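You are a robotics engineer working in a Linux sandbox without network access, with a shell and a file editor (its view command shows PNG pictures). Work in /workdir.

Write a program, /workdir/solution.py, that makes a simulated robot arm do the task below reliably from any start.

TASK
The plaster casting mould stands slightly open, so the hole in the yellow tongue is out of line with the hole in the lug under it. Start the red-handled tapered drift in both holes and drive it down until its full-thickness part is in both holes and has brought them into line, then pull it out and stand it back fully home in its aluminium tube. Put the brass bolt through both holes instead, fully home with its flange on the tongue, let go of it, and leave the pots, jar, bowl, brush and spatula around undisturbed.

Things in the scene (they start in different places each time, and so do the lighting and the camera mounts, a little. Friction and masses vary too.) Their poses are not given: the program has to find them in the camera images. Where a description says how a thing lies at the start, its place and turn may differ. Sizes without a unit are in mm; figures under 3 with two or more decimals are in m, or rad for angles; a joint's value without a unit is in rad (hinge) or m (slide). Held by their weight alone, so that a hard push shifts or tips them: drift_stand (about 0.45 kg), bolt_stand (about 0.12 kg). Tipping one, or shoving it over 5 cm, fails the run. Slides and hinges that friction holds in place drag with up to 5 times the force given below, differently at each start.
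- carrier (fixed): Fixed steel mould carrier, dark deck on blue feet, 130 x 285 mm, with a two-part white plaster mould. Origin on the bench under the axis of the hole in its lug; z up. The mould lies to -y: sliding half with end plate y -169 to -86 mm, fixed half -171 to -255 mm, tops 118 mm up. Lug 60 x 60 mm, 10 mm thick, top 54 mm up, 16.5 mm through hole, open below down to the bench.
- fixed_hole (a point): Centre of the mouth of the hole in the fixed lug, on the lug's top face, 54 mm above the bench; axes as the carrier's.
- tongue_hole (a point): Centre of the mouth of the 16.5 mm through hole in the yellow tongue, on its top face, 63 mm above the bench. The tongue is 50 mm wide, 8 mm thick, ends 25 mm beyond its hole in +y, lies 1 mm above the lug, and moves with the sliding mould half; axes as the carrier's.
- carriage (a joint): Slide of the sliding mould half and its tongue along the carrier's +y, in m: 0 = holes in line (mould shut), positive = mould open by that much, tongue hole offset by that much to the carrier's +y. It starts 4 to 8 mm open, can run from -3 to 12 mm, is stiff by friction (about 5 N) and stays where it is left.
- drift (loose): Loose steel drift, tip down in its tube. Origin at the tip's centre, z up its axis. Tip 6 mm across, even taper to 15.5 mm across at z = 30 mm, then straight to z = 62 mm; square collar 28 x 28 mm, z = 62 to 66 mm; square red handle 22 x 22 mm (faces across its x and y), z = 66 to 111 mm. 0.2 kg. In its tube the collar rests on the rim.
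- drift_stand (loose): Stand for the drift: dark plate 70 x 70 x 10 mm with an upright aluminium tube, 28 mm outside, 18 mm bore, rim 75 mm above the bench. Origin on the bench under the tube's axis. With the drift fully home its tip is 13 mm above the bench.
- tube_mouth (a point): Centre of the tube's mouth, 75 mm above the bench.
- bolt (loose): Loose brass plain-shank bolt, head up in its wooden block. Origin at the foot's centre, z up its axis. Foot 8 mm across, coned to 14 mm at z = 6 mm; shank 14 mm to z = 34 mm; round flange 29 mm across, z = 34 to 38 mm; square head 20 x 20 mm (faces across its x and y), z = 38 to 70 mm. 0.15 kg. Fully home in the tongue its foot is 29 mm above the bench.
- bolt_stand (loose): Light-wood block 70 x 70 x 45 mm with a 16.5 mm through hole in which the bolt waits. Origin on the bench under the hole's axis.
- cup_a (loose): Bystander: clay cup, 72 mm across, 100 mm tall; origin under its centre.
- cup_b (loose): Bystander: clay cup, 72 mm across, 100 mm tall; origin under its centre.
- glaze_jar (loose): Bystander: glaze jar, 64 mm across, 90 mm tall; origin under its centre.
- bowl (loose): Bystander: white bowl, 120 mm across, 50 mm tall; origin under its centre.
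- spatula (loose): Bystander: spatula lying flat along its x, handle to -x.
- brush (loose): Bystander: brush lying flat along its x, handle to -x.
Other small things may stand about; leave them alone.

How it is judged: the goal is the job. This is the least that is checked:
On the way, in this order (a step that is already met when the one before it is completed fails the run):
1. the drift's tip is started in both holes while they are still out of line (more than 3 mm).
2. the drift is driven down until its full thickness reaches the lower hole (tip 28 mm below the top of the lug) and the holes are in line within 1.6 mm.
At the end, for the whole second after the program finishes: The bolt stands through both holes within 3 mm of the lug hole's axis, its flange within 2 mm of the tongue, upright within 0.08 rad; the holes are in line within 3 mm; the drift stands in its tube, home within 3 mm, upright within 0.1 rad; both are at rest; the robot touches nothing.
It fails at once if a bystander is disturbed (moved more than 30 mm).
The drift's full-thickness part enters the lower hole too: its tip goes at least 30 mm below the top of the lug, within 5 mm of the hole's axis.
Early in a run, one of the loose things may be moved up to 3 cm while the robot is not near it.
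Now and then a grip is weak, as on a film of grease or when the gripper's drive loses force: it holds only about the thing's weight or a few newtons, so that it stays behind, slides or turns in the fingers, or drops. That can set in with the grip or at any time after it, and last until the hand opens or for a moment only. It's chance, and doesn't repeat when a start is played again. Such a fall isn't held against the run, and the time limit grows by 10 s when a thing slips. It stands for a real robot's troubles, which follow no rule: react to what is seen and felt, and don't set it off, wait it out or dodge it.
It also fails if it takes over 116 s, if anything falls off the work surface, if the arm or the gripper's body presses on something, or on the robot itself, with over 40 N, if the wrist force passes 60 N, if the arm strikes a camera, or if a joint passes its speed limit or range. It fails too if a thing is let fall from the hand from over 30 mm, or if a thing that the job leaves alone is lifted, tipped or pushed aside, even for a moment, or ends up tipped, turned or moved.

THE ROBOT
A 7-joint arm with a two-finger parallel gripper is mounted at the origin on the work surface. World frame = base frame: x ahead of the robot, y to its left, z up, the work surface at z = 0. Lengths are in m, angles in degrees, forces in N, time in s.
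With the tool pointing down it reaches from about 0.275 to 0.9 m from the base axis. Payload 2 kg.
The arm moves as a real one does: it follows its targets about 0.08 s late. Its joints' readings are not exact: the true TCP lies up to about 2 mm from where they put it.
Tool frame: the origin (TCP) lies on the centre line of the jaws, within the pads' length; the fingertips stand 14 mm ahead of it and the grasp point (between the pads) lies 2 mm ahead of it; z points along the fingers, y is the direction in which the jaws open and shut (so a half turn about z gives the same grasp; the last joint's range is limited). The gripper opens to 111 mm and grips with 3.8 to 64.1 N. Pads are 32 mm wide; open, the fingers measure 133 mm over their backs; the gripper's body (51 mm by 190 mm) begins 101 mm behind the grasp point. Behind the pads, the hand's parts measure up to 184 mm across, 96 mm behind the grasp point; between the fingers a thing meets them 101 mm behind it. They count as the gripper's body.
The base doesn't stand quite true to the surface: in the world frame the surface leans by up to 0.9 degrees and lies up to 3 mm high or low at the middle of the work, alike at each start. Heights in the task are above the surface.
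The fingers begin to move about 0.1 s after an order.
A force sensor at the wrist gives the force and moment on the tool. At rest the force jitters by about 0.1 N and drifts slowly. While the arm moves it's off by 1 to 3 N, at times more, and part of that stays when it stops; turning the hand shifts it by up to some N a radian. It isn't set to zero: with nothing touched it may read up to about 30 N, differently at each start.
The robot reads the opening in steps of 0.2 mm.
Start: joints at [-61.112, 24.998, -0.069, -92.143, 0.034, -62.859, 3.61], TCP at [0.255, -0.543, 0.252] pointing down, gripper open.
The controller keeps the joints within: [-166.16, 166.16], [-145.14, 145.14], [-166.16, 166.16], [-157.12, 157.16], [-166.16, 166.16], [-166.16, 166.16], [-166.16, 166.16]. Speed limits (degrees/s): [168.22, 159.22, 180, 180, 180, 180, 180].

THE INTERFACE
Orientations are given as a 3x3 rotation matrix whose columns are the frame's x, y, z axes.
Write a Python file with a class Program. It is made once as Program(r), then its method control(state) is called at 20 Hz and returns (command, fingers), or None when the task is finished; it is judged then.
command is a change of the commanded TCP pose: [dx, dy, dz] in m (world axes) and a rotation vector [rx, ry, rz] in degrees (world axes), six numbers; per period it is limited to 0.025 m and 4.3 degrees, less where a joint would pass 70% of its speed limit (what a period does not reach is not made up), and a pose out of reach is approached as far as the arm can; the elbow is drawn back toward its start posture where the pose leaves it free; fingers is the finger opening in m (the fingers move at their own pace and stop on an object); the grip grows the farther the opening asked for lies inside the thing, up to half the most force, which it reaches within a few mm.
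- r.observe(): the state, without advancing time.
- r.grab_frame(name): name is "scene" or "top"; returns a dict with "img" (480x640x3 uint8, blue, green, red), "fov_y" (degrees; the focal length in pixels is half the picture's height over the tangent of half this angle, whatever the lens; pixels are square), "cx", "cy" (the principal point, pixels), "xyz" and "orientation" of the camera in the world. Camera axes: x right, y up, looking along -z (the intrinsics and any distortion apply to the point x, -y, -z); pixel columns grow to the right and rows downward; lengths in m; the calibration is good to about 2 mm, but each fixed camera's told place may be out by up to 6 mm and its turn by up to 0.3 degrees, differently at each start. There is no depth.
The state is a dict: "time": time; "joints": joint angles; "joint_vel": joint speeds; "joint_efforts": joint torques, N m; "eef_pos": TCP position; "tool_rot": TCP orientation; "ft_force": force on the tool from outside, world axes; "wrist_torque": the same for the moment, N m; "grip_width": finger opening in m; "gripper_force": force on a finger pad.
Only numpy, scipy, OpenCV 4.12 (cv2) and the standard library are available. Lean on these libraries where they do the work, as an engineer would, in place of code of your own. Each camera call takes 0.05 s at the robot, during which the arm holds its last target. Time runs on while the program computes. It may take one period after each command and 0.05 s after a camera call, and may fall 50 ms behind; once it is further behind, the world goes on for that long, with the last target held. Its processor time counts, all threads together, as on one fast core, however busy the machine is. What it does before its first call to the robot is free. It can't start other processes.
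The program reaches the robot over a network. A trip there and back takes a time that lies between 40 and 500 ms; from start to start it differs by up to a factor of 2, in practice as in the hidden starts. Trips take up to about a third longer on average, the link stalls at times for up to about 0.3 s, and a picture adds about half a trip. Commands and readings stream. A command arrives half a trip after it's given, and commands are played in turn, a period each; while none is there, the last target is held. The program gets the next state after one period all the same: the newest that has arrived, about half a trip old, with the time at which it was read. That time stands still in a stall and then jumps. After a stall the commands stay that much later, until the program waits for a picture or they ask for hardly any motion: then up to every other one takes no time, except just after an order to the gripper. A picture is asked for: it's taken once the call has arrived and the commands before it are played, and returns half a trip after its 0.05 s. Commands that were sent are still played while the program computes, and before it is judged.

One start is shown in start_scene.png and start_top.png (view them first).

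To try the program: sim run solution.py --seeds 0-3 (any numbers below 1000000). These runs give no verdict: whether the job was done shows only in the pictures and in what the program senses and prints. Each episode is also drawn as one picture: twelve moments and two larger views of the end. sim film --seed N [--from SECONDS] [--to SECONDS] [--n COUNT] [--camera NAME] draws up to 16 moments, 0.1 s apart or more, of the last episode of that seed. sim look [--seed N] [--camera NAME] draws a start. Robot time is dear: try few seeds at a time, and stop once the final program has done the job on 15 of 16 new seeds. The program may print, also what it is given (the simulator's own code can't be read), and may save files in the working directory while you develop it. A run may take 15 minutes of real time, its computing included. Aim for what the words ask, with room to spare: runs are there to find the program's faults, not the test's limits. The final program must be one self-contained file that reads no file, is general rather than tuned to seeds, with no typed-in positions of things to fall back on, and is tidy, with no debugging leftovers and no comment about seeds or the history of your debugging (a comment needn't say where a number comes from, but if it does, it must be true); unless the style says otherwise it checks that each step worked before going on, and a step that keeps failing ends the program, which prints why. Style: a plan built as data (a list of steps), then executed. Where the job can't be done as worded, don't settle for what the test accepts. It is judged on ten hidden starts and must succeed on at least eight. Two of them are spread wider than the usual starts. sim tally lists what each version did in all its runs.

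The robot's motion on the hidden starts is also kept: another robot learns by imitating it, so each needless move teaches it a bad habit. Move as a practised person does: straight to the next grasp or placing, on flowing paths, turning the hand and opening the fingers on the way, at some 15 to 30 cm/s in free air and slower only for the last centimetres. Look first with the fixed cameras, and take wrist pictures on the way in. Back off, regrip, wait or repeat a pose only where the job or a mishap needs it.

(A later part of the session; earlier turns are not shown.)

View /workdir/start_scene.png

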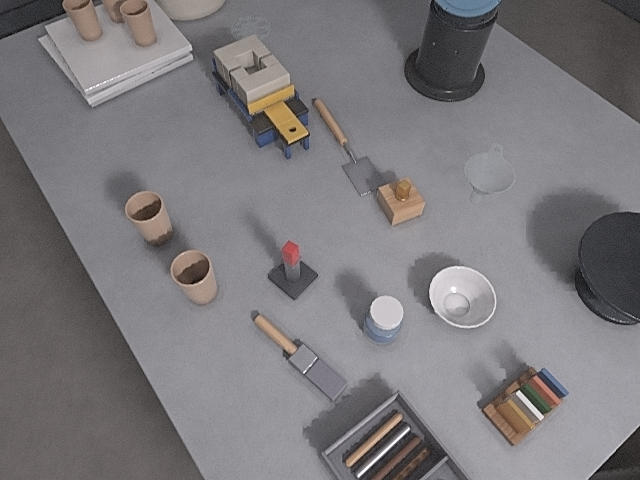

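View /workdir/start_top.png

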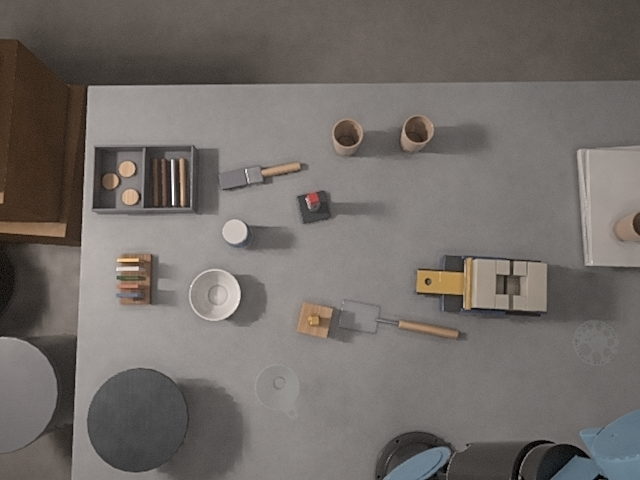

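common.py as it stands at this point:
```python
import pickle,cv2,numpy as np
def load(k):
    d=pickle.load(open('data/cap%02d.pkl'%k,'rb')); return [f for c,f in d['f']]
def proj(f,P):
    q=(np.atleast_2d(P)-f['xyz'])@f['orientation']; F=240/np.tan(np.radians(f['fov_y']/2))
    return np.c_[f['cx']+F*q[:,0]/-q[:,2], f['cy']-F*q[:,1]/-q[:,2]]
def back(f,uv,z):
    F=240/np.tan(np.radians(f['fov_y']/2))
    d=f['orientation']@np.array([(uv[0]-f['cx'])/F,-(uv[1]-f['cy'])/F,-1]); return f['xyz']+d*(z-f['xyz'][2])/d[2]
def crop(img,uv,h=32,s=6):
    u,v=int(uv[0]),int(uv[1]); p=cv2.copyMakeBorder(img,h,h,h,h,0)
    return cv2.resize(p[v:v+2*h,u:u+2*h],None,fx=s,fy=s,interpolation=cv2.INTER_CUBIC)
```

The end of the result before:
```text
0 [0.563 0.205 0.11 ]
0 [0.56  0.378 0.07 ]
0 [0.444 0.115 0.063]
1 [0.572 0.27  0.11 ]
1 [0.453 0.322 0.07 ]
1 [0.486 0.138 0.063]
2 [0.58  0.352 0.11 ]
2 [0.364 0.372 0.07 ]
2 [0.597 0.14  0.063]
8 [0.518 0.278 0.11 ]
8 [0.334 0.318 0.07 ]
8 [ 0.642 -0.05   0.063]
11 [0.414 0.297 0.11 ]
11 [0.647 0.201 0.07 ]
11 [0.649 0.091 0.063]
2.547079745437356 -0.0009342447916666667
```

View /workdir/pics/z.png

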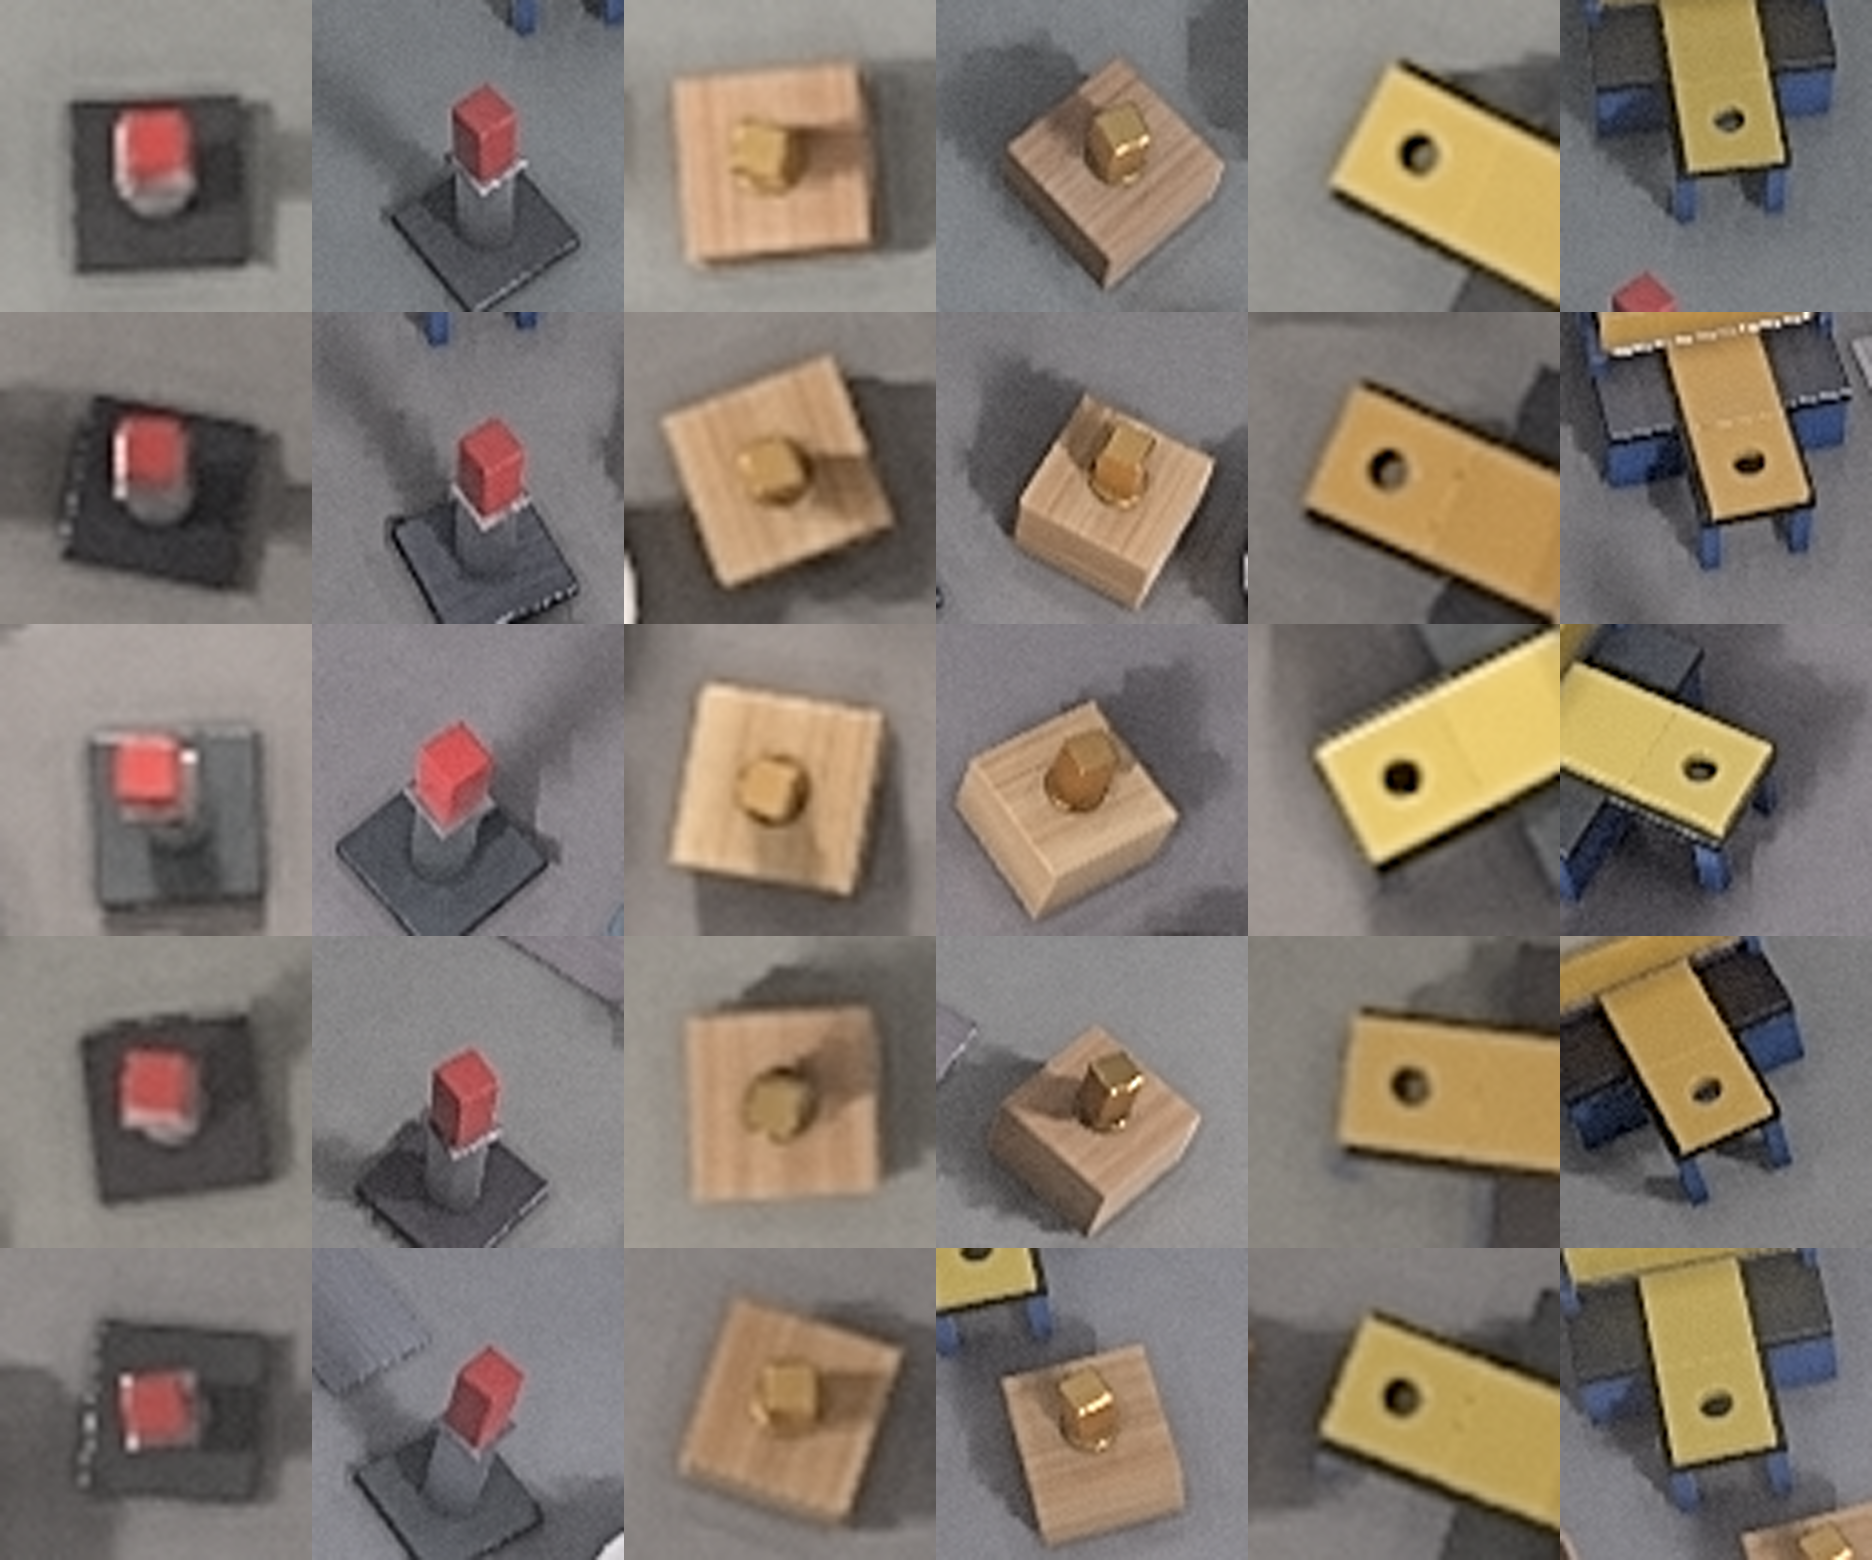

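```bash
cd /workdir; cat > ex1.py <<'E'
import numpy as np, pickle, glob
from scipy.spatial.transform import Rotation as Ro
def down(yaw):
    c,s=np.cos(np.radians(yaw)),np.sin(np.radians(yaw)); return np.array([[c,s,0],[s,-c,0],[0,0,-1.]])
class Program:
    def __init__(s,r):
        s.r=r; s.g=s.run(); s.log=[]; s.out=[]; s.w=.111
    def control(s,st):
        s.st=st; s.log.append((st,getattr(s,'p',None)))
        return next(s.g,None)
    def move(s,p,R,T):
        p0,R0=s.p.copy(),s.R.copy(); rv=Ro.from_matrix(R@R0.T).as_rotvec(degrees=True); n=int(T*20); a0=0
        for i in range(1,n+1):
            t=i/n; a=t**3*(10-15*t+6*t*t); s.p=p0+(np.array(p)-p0)*a
            yield np.r_[(np.array(p)-p0)*(a-a0),rv*(a-a0)],s.w
            a0=a
        s.R=R
    def hold(s,n):
        for i in range(n): yield np.zeros(6),s.w
    def snap(s):
        yield from s.hold(4)
        f=[s.r.grab_frame(c) for c in('top','scene')]
        yield from s.hold(1)
        s.out.append((f,s.st)); print(s.st['time'],(s.st['eef_pos']-s.p).round(4),s.st['joints'].round(),s.st['ft_force'].round(2),s.st['grip_width'])
    def run(s):
        s.p=s.st['eef_pos'].copy(); s.R=s.st['tool_rot'].copy()
        s.w=.06
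        yield from s.move([.5,0.0,.2],down(0),3); yield from s.snap()
        yield from s.move([.563,.205,.16],down(0),1.5); yield from s.snap()
        yield from s.move([.563,.205,.10],down(0),1); yield from s.snap()
        yield from s.move([.563,.205,.16],down(0),1)
        yield from s.move([.563,.205,.16],down(-90),2.2); yield from s.snap()
        yield from s.move([.563,.205,.10],down(-90),1); yield from s.snap()
        yield from s.move([.563,.205,.16],down(-90),1)
        yield from s.move([.56,.378,.13],down(-45),1.5); yield from s.snap()
        pickle.dump((s.out,s.log),open('data/ex1.pkl','wb'))
E
sim run ex1.py --seeds 0; cat > v3.py <<'E'
from common import *
out,log=pickle.load(open('data/ex1.pkl','rb'))
cv2.imwrite('pics/z.png',np.vstack([np.hstack([f[i]['img'] for f,st in out[j:j+3]]) for j in (0,3) for i in (0,1)]))
cv2.imwrite('pics/z2.png',np.vstack([np.hstack([crop(f[1]['img'],proj(f[1],st['eef_pos']+[0,0,.04])[0],80,4) for f,st in out[j:j+3]]) for j in (0,3)]))
E
python3 v3.py
```

View /workdir/pics/z.png

View /workdir/pics/z2.png

```text
seed 0: ran (22.01 s)
  peaks (forces smoothed over 0.04 s; joint_speed as a share of its limit): {'wrist_N': 0.87, 'joint_speed': 0.37}
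  printed:
    4.2 [-0.     -0.0001  0.0004] [  -5.   17.   11. -113.   -4.  -51.    9.] [-2.32  3.48 -9.19] 0.060066
    7.1833 [ 0.0001 -0.0003  0.0004] [  18.   29.    8. -100.   -5.  -51.   28.] [-2.41  3.77 -8.99] 0.060066
    9.5583 [-0.     -0.0001  0.0004] [  21.   34.    4. -102.   -4.  -44.   27.] [-2.17  3.6  -8.95] 0.060066
    14.15 [-0.      0.0003  0.0007] [ 32.  34. -13. -95.   9. -53. 106.] [ 4.49  4.95 -9.01] 0.060066
    16.5083 [ 0.     -0.0001  0.0006] [ 29.  37.  -8. -98.   7. -45. 108.] [ 4.78  4.86 -9.13] 0.060066
    20.325 [ 0.0001 -0.0002  0.0005] [ 33.  38.   7. -89.  -5. -54.  86.] [ 1.29  5.69 -8.99] 0.060066
seed 0 drawn, picture: /workdir/pics/film_13_0.png
1 run
```

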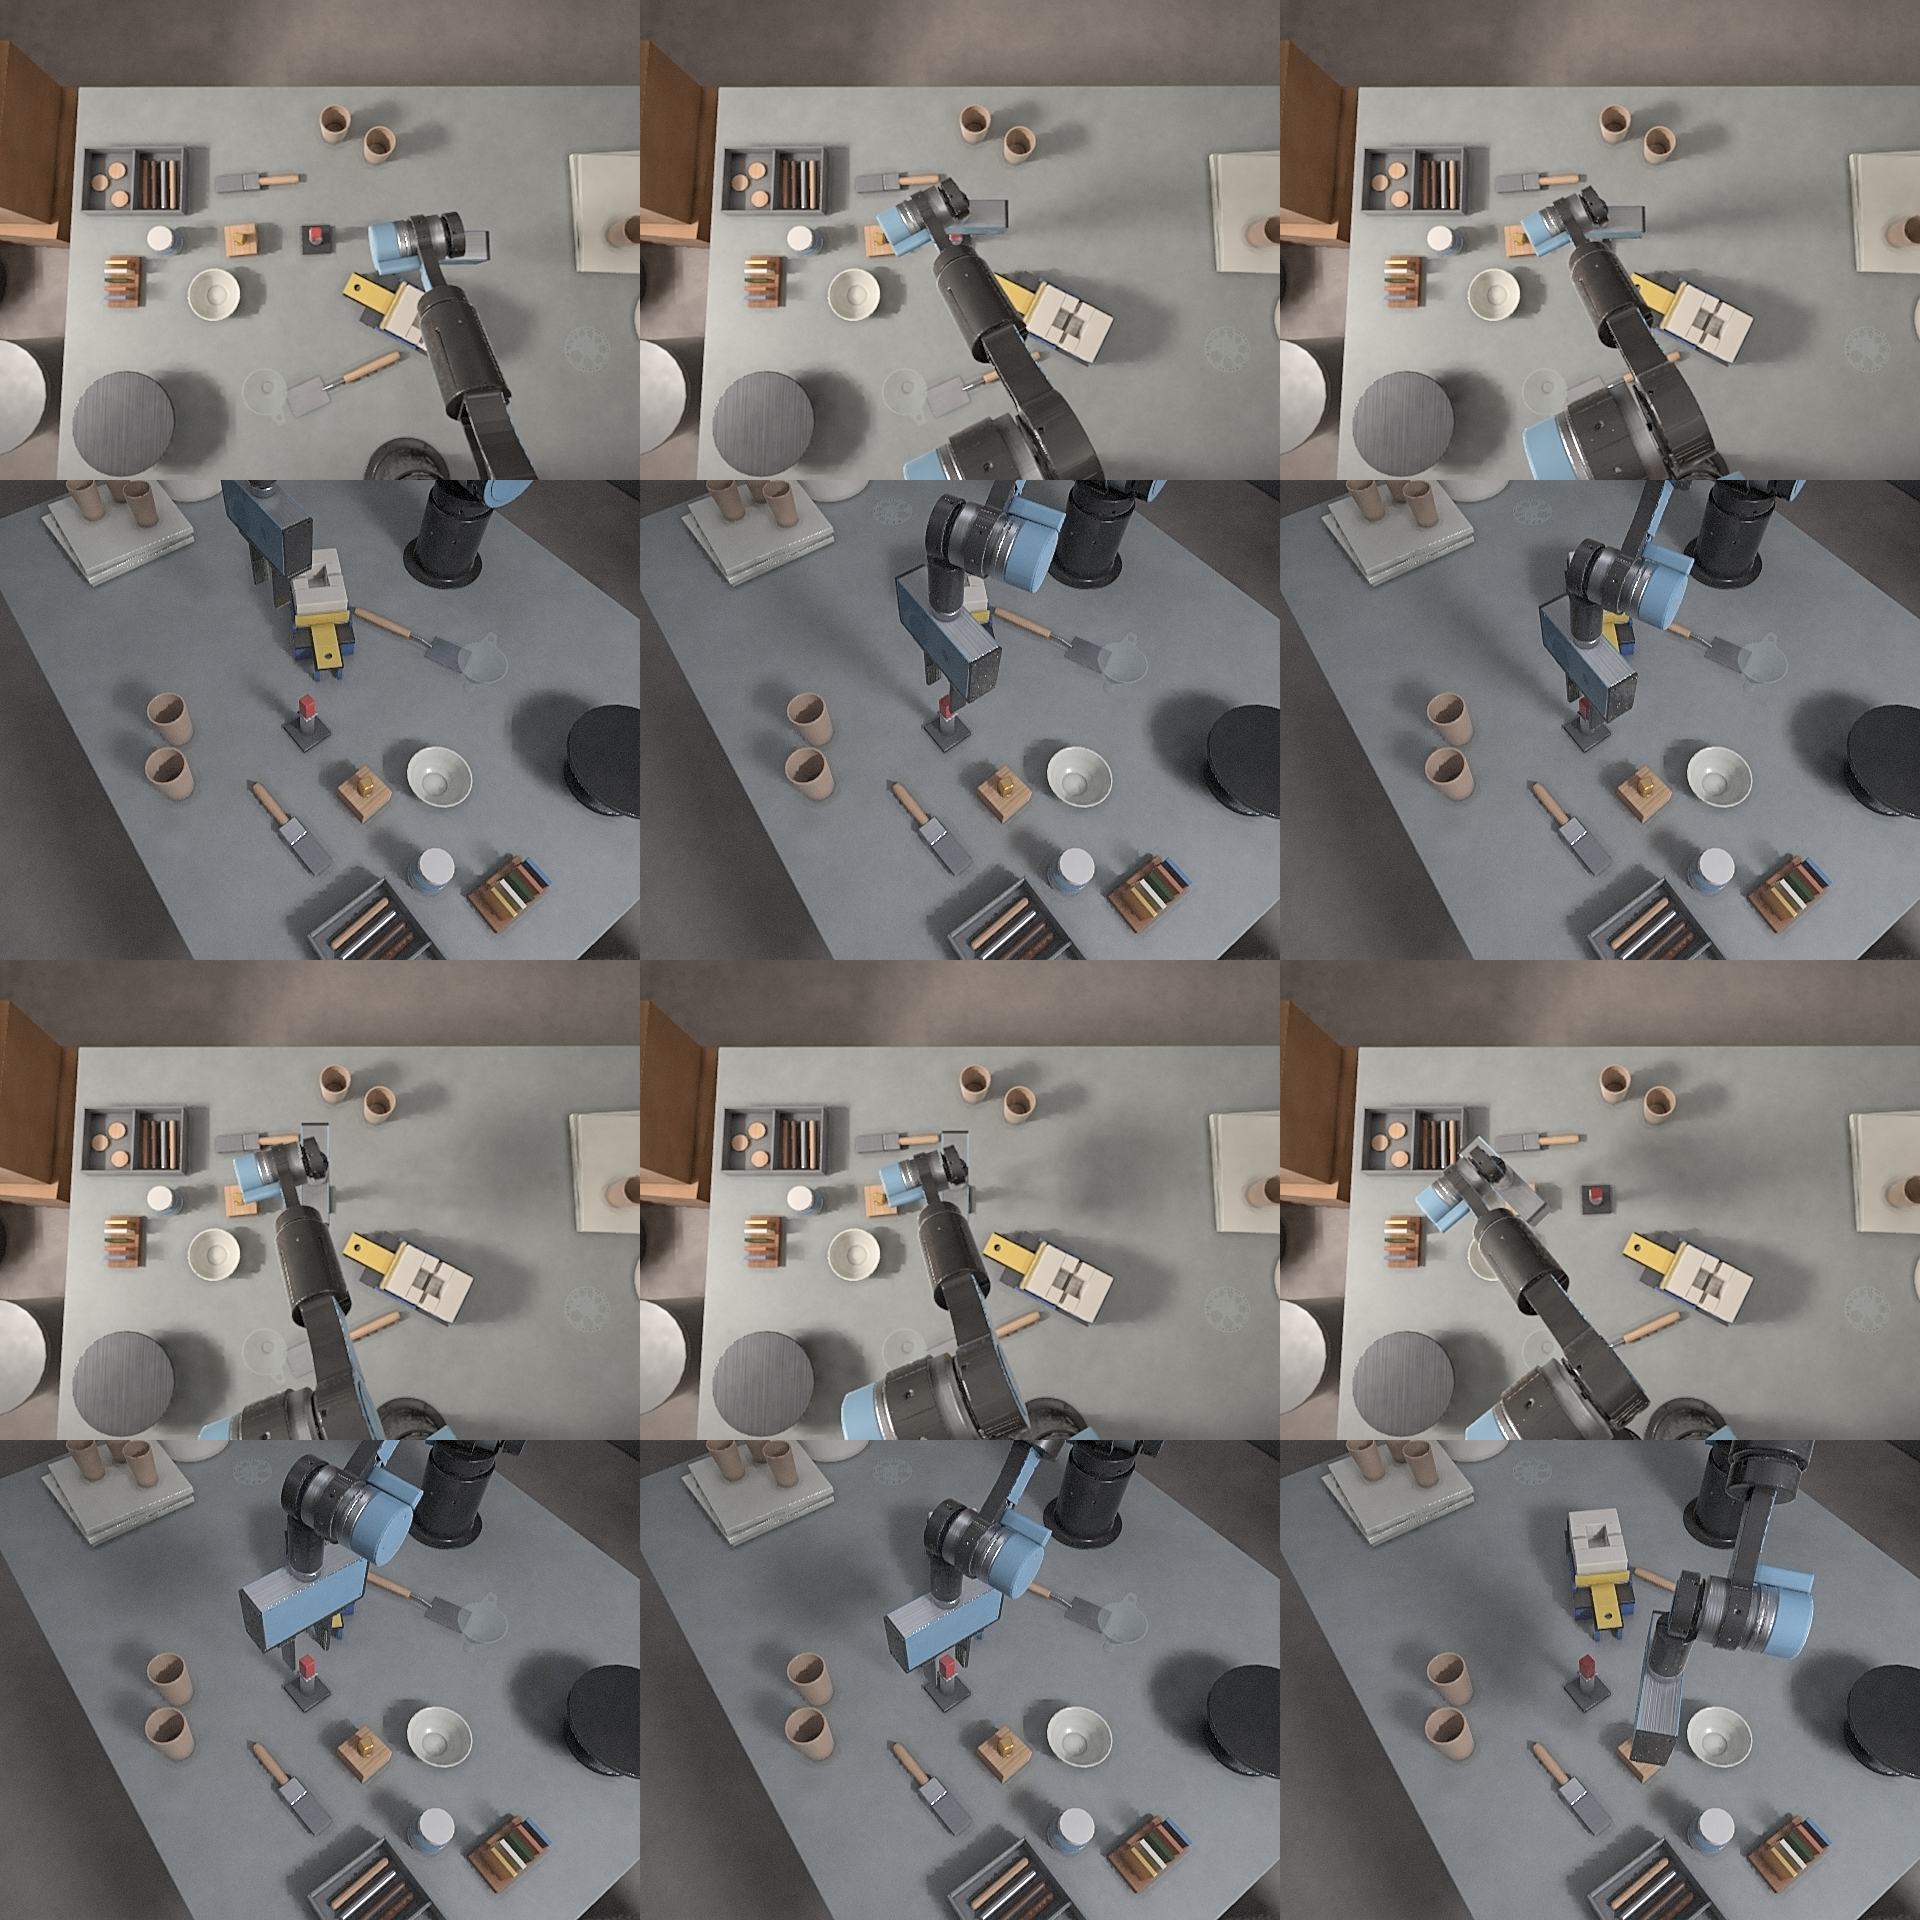

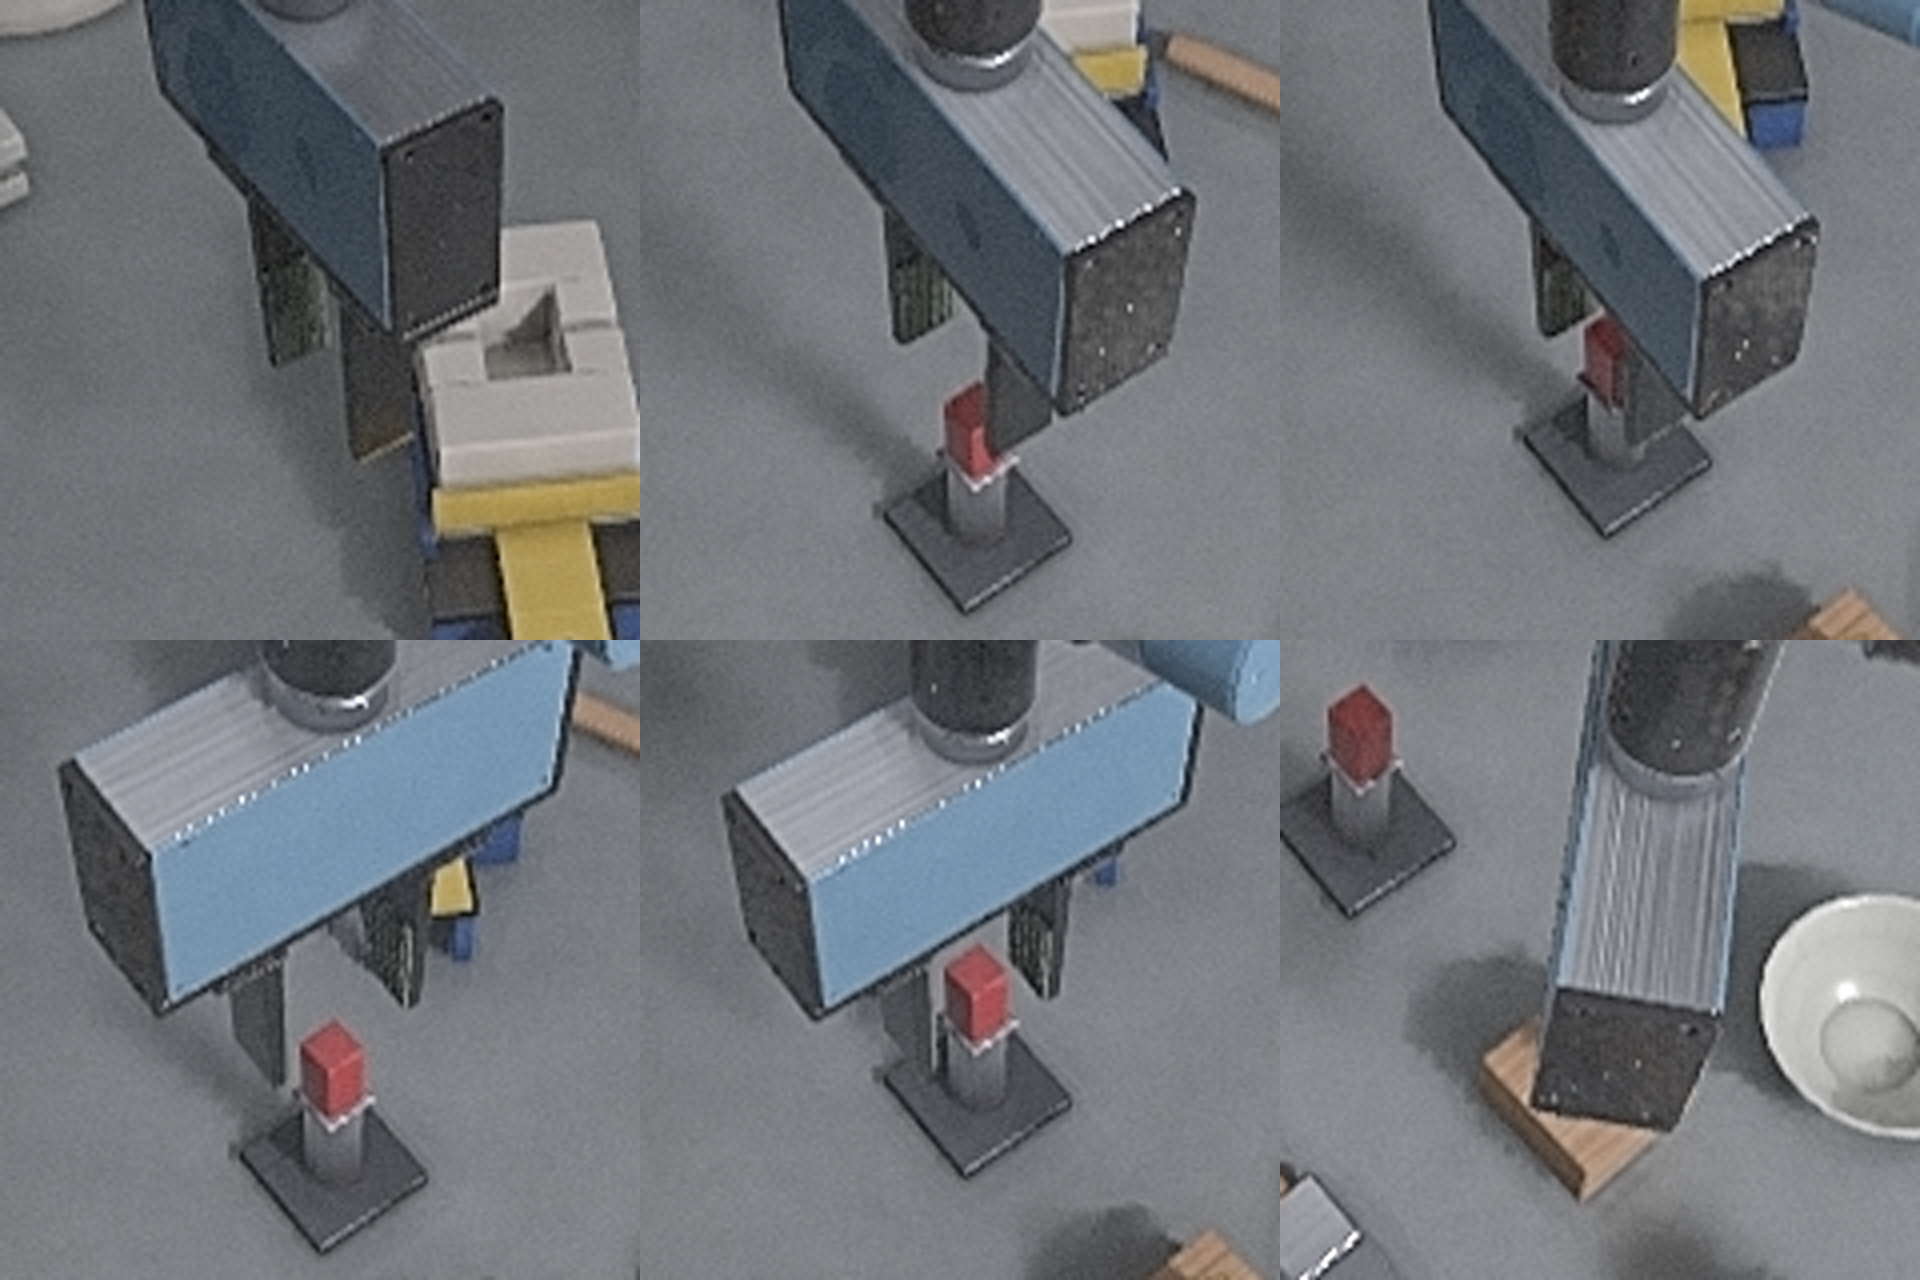

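```bash
cd /workdir; cat > ex2.py <<'E'
exec(open('ex1.py').read().replace('class Program','class Base'))
class Program(Base):
    def touch(s,x,y,yaw):
        yield from s.move([x,y,.17],down(yaw),1.6)
        yield from s.snap()
        s.w=.004
        yield from s.move([x,y,.026],down(yaw),1.2); yield from s.hold(10)
        f0=s.st['ft_force'].copy()
        while s.st['ft_force'][2]-f0[2]<3 and s.p[2]>0:
            s.p=s.p+[0,0,-.0002]; yield np.array([0,0,-.0002,0,0,0]),s.w
        z=s.st['eef_pos'][2]
        yield from s.hold(12)
        print('touch',x,y,round(z-.014,4),(s.st['eef_pos']-s.p).round(4),(s.st['ft_force']-f0).round(1))
        s.w=.06
        yield from s.move([x,y,.17],down(yaw),1)
    def run(s):
        s.p=s.st['eef_pos'].copy(); s.R=s.st['tool_rot'].copy()
        s.w=.06
        yield from s.move([.6,-.2,.2],down(-70),1.8)
        yield from s.touch(.62,-.15,-70)
        yield from s.touch(.62,.08,-90)
        yield from s.touch(.64,.45,-130)
        yield from s.touch(.42,.28,-160)
        yield from s.touch(.30,.41,-100)
        pickle.dump((s.out,s.log),open('data/ex2.pkl','wb'))
E
python3 -c "
from common import *
t=load(0)[0]; im=t['img'].copy()
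for p in [(.62,-.15),(.62,.08),(.64,.45),(.42,.28),(.30,.41)]: cv2.circle(im,tuple(proj(t,[*p,0])[0].astype(int).tolist()),9,(0,0,255))
cv2.imwrite('pics/z.png',im)"
```

View /workdir/pics/z.png

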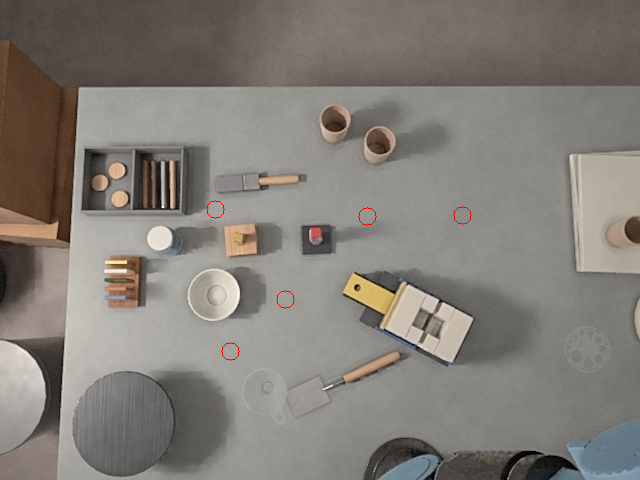

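```bash
cd /workdir; sim run ex2.py --seeds 0; cat > v4.py <<'E'
from common import *
import itertools
out=pickle.load(open('data/ex1.pkl','rb'))[0]+pickle.load(open('data/ex2.pkl','rb'))[0]
ims=[]
for i in (1,3,4,7,8,10):
    f,st=out[i]; f=f[1]; c=proj(f,st['eef_pos']+[0,0,.09])[0].astype(int); h=80;s=4
    im=crop(f['img'],c,h,s)
    def pt(P):
        for u in proj(f,st['eef_pos']+np.array(P)/1000@st['tool_rot'].T):
            q=(u-c+h+.5)*s-.5; cv2.circle(im,(int(q[0]),int(q[1])),2,(0,255,255),-1)
    pt(list(itertools.product((-25.5,25.5),(-95,95),(-99,-180))))
    pt(list(itertools.product((-16,16),(-30,30),(14,))))
    ims.append(im)
cv2.imwrite('pics/z2.png',np.vstack([np.hstack(ims[:3]),np.hstack(ims[3:])]))
log=pickle.load(open('data/ex2.pkl','rb'))[1]
for st,p in log[60:260:3]: print(st['time'],(st['eef_pos']*1000).round(1),(p*1000).round(1),st['ft_force'].round(1),st['wrist_torque'].round(2),round(st['grip_width'],4))
E
python3 v4.py
```

View /workdir/pics/z2.png

```text
seed 0: ran (51.18 s)
  peaks (forces smoothed over 0.04 s; joint_speed as a share of its limit): {'wrist_N': 41.69, 'joint_speed': 0.43}
  printed:
    4.725 [-0.0008 -0.0009  0.0005] [-12.  32.   3. -92.  -2. -55.  61.] [ 3.25  5.48 -9.31] 0.060066
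    touch 0.62 -0.15 -0.0009 [-0.0006 -0.0008  0.0024] [-4.4  2.7 21.2]
    14.9083 [-0.0005 -0.0009  0.0006] [ 12.  32.  -2. -93.   1. -55. 100.] [ 4.62  4.61 -9.24] 0.060066
    touch 0.62 0.08 -0.0001 [-0.0007 -0.0008  0.0024] [-3.8  1.6 23.3]
    25.0333 [ 0.     -0.0017  0.0012] [ 41.  49.  -7. -62.   6. -69. 164.] [ 6.68  2.06 -9.08] 0.060066
    touch 0.64 0.45 0.0012 [-0.0008 -0.0008  0.0021] [-3.  -0.5 14.7]
    34.3917 [-0.0005 -0.0011  0.0005] [  70.   41.  -50. -101.   37.  -56.  166.] [ 6.78 -0.71 -8.97] 0.060066
    touch 0.42 0.28 0.0029 [-0.0007 -0.0008  0.0023] [-5.   2.6 38.8]
    43.7083 [-0.0009 -0.0009  0.0005] [  78.   30.  -28. -105.   18.  -50.  142.] [ 5.55  4.26 -9.1 ] 0.060066
    touch 0.3 0.41 0.0048 [-0.0007 -0.0008  0.0025] [-5.  -3.2 31.1]
seed 0 drawn, picture: /workdir/pics/film_14_0.png
1 run
2.8417 [ 608.9 -176.8  186.3] [ 617.9 -155.2  173.1] [ 3.2  5.1 -9.1] [ 0.18 -0.01  0.05] 0.0601
2.9417 [ 611.2 -170.9  182.7] [ 619.4 -151.5  170.9] [ 3.9  5.8 -9.2] [ 0.19 -0.03  0.04] 0.0601
3.0917 [ 614.4 -162.8  177.8] [ 620.  -150.1  170.1] [ 3.4  6.2 -9.1] [ 0.19 -0.02  0.05] 0.0601
3.3 [ 617.3 -155.1  173.2] [ 620. -150.  170.] [ 3.2  5.4 -9.4] [ 0.21 -0.02  0.05] 0.0601
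3.4583 [ 618.5 -153.   171.8] [ 620. -150.  170.] [ 3.   5.5 -8.9] [ 0.18 -0.01  0.05] 0.0601
4.8417 [ 619.2 -150.9  170.5] [ 620.  -150.   169.3] [ 3.1  5.6 -9.1] [ 0.19 -0.02  0.05] 0.0601
4.9833 [ 619.2 -150.9  170.5] [ 620.  -150.   160.7] [ 3.2  5.5 -9.4] [ 0.18 -0.01  0.05] 0.0601
5.0667 [ 619.2 -150.9  170.5] [ 620.  -150.   139.8] [ 3.1  5.3 -9.3] [ 0.19 -0.02  0.05] 0.0601
5.2833 [ 619.6 -150.3  170.1] [ 620.  -150.   109.2] [ 3.2  5.2 -9. ] [ 0.19 -0.    0.04] 0.052
5.3917 [ 620.9 -150.8  167. ] [ 620.  -150.    75.9] [ 3.2  5.8 -8.6] [ 0.19 -0.04  0.05] 0.0239
5.55 [ 620.3 -150.9  149.2] [ 620.  -150.    47.9] [ 3.2  5.8 -7.3] [ 0.2  -0.02  0.06] 0.0047
5.6667 [ 619.7 -150.8  127.3] [ 620.  -150.    31.1] [ 4.2  5.5 -7.9] [ 0.18 -0.03  0.05] 0.004
5.9083 [ 618.8 -150.3   73.2] [ 620.  -150.    26.1] [ 3.8  4.8 -8.9] [ 0.18 -0.03  0.05] 0.004
5.9917 [ 618.4 -150.1   56.2] [ 620. -150.   26.] [ 4.2  6.1 -9.1] [ 0.19 -0.03  0.05] 0.004
6.2083 [ 618.1 -150.2   29. ] [ 620. -150.   26.] [ 2.9  5.  -9.6] [ 0.17 -0.04  0.05] 0.004
6.35 [ 619.  -150.7   26.2] [ 620. -150.   26.] [ 3.4  5.5 -8.6] [ 0.18 -0.05  0.05] 0.004
6.4667 [ 619.1 -151.    26.4] [ 620.  -150.    25.8] [ 3.1  5.5 -8.9] [ 0.19 -0.03  0.05] 0.004
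6.6333 [ 619.  -150.9   26.6] [ 620.  -150.    25.2] [ 3.2  5.6 -9. ] [ 0.19 -0.03  0.05] 0.004
6.8167 [ 619.  -150.8   26.7] [ 620.  -150.    24.6] [ 3.2  5.6 -9.2] [ 0.19 -0.02  0.05] 0.004
6.925 [ 619.3 -150.8   26.9] [ 620. -150.   24.] [ 3.1  5.8 -9.1] [ 0.19 -0.02  0.05] 0.004
7.0917 [ 619.6 -150.9   26.9] [ 620.  -150.    23.4] [ 3.   5.7 -9. ] [ 0.19 -0.02  0.05] 0.004
7.2333 [ 619.5 -150.8   25.9] [ 620.  -150.    22.8] [ 3.3  5.9 -9.2] [ 0.19 -0.03  0.05] 0.004
7.4 [ 619.3 -150.8   24.7] [ 620.  -150.    22.2] [ 3.3  5.4 -9. ] [ 0.18 -0.03  0.04] 0.004
7.4917 [ 619.3 -150.8   24.3] [ 620.  -150.    21.6] [ 3.4  5.4 -9. ] [ 0.18 -0.03  0.05] 0.004
7.7083 [ 619.3 -150.8   23.5] [ 620. -150.   21.] [ 3.4  5.6 -9.1] [ 0.19 -0.04  0.05] 0.004
7.8583 [ 619.3 -150.8   22.9] [ 620.  -150.    20.4] [ 3.6  5.5 -9. ] [ 0.19 -0.03  0.05] 0.004
7.9833 [ 619.3 -150.8   22.3] [ 620.  -150.    19.8] [ 3.4  5.4 -9.2] [ 0.18 -0.03  0.05] 0.004
8.1583 [ 619.3 -150.8   21.6] [ 620.  -150.    19.2] [ 3.4  5.5 -9. ] [ 0.19 -0.04  0.05] 0.004
8.2917 [ 619.3 -150.8   21.1] [ 620.  -150.    18.6] [ 3.4  5.5 -9.1] [ 0.18 -0.03  0.05] 0.004
8.45 [ 619.3 -150.8   20.5] [ 620. -150.   18.] [ 3.1  5.5 -8.7] [ 0.19 -0.02  0.05] 0.004
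8.6 [ 619.3 -150.8   19.9] [ 620.  -150.    17.4] [ 3.3  5.3 -9. ] [ 0.18 -0.03  0.05] 0.004
8.7 [ 619.3 -150.8   19.5] [ 620.  -150.    16.8] [ 3.3  5.3 -8.9] [ 0.19 -0.03  0.05] 0.004
8.9 [ 619.3 -150.8   18.7] [ 620.  -150.    16.2] [ 3.2  5.4 -9.1] [ 0.18 -0.03  0.05] 0.004
9.0583 [ 619.3 -150.8   18. ] [ 620.  -150.    15.6] [ 3.   5.3 -9. ] [ 0.18 -0.02  0.05] 0.004
9.1917 [ 619.3 -150.8   17.5] [ 620. -150.   15.] [ 3.1  5.1 -8.9] [ 0.18 -0.03  0.05] 0.004
9.3667 [ 619.3 -150.8   16.8] [ 620.  -150.    14.4] [ 3.4  5.4 -9. ] [ 0.19 -0.03  0.05] 0.004
9.45 [ 619.3 -150.8   16.5] [ 620.  -150.    13.8] [ 3.2  5.4 -9. ] [ 0.18 -0.02  0.05] 0.004
9.6167 [ 619.3 -150.8   15.8] [ 620.  -150.    13.2] [ 3.4  5.3 -8.9] [ 0.18 -0.02  0.05] 0.004
9.7333 [ 619.3 -150.8   15.3] [ 620.  -150.    12.6] [ 3.2  5.2 -9.1] [ 0.17 -0.03  0.05] 0.004
9.9583 [ 619.3 -150.8   14.4] [ 620. -150.   12.] [ 3.2  5.1 -8.9] [ 0.17 -0.03  0.05] 0.004
10.1083 [ 619.3 -150.8   13.9] [ 620.  -150.    11.4] [ 3.1  5.3 -8.8] [ 0.18 -0.03  0.05] 0.004
10.2417 [ 619.3 -150.8   13.3] [ 620.  -150.    10.8] [ 3.1  5.4 -8.8] [ 0.18 -0.03  0.05] 0.004
10.375 [ 619.3 -150.8   13.1] [ 620.  -150.    10.6] [ 2.   6.2 -1.9] [0.46 0.39 0.04] 0.004
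10.525 [ 619.3 -150.8   13.1] [ 620.  -150.    10.6] [0.8 7.  3.8] [0.68 0.72 0.04] 0.004
10.6333 [ 619.4 -150.8   13.1] [ 620.  -150.    10.6] [-0.3  7.7  8.4] [0.87 1.02 0.05] 0.004
10.8417 [ 619.4 -150.8   13. ] [ 620.  -150.    10.6] [-1.4  8.4 12.6] [1.05 1.31 0.05] 0.004
10.9917 [ 619.4 -150.8   13. ] [ 620. -150.   12.] [-1.3  8.4 12. ] [1.02 1.27 0.04] 0.004
11.1583 [ 619.3 -150.8   13. ] [ 620.  -150.    27.1] [-1.4  8.3 12.1] [1.02 1.28 0.04] 0.004
11.3083 [ 619.4 -150.8   13. ] [ 620.  -150.    61.2] [-1.3  8.2 11.5] [1.   1.27 0.04] 0.004
11.45 [ 621.1 -150.3   13.7] [ 620.  -150.   105.1] [  3.3   4.9 -10.7] [ 0.17 -0.04  0.05] 0.0262
11.6083 [ 616.5 -149.6   30.1] [ 620. -150.  144.] [  2.2   5.  -10.5] [0.2  0.   0.05] 0.0577
11.7583 [ 619.  -150.5   62.3] [ 620.  -150.   165.8] [ 3.7  4.5 -9.6] [ 0.18 -0.04  0.05] 0.0599
11.9083 [ 618.9 -150.7  105.7] [ 620. -150.  170.] [ 4.2  5.2 -8.3] [ 0.19 -0.02  0.05] 0.0601
12.0333 [ 620.1 -151.2  141.6] [ 620.  -148.4  170. ] [ 3.   4.5 -9. ] [ 0.19 -0.02  0.05] 0.0601
12.1833 [ 620.5 -151.6  167.8] [ 620.  -138.8  170. ] [ 3.6  5.3 -7.7] [ 0.19 -0.01  0.06] 0.0601
12.3583 [ 619.5 -150.8  171.6] [ 620. -118.  170.] [ 3.2  5.8 -9.3] [ 0.2  -0.    0.05] 0.0601
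12.4917 [ 619.2 -150.6  170.1] [620.  -86.7 170. ] [ 3.2  5.4 -9.2] [ 0.15 -0.02  0.05] 0.0601
12.6 [ 619.  -147.7  169.5] [620.  -48.4 170. ] [ 3.8  5.4 -8.7] [ 0.13 -0.05  0.05] 0.0601
12.8083 [ 618.6 -124.9  169. ] [620.   -8.3 170. ] [ 3.  5. -9.] [ 0.13 -0.03  0.05] 0.0601
12.9333 [ 618.8 -101.   169.4] [620.   28.1 170. ] [ 3.8  4.3 -9.3] [ 0.14 -0.04  0.05] 0.0601
13.0833 [618.9 -64.4 169.6] [620.   56.2 170. ] [ 5.3  4.9 -8.7] [ 0.17 -0.05  0.06] 0.0601
13.25 [618.9 -19.1 169.7] [620.   73.2 170. ] [ 4.4  5.4 -9.2] [ 0.2  -0.05  0.05] 0.0601
13.4 [618.4  19.7 170.2] [620.   79.5 170. ] [ 4.7  5.2 -9.4] [ 0.23 -0.04  0.06] 0.0601
13.5667 [618.6  54.  170.5] [620.  80. 170.] [ 4.2  5.8 -9.4] [ 0.24 -0.07  0.05] 0.0601
13.6833 [618.5  70.  170.3] [620.  80. 170.] [ 5.3  5.4 -9.1] [ 0.25 -0.08  0.06] 0.0601
15.0083 [619.5  79.3 170.6] [620.   80.  169.3] [ 4.6  4.6 -9.1] [ 0.19 -0.08  0.05] 0.0601
15.15 [619.3  79.3 170.5] [620.   80.  160.7] [ 4.4  4.7 -9.2] [ 0.19 -0.07  0.06] 0.0601
```

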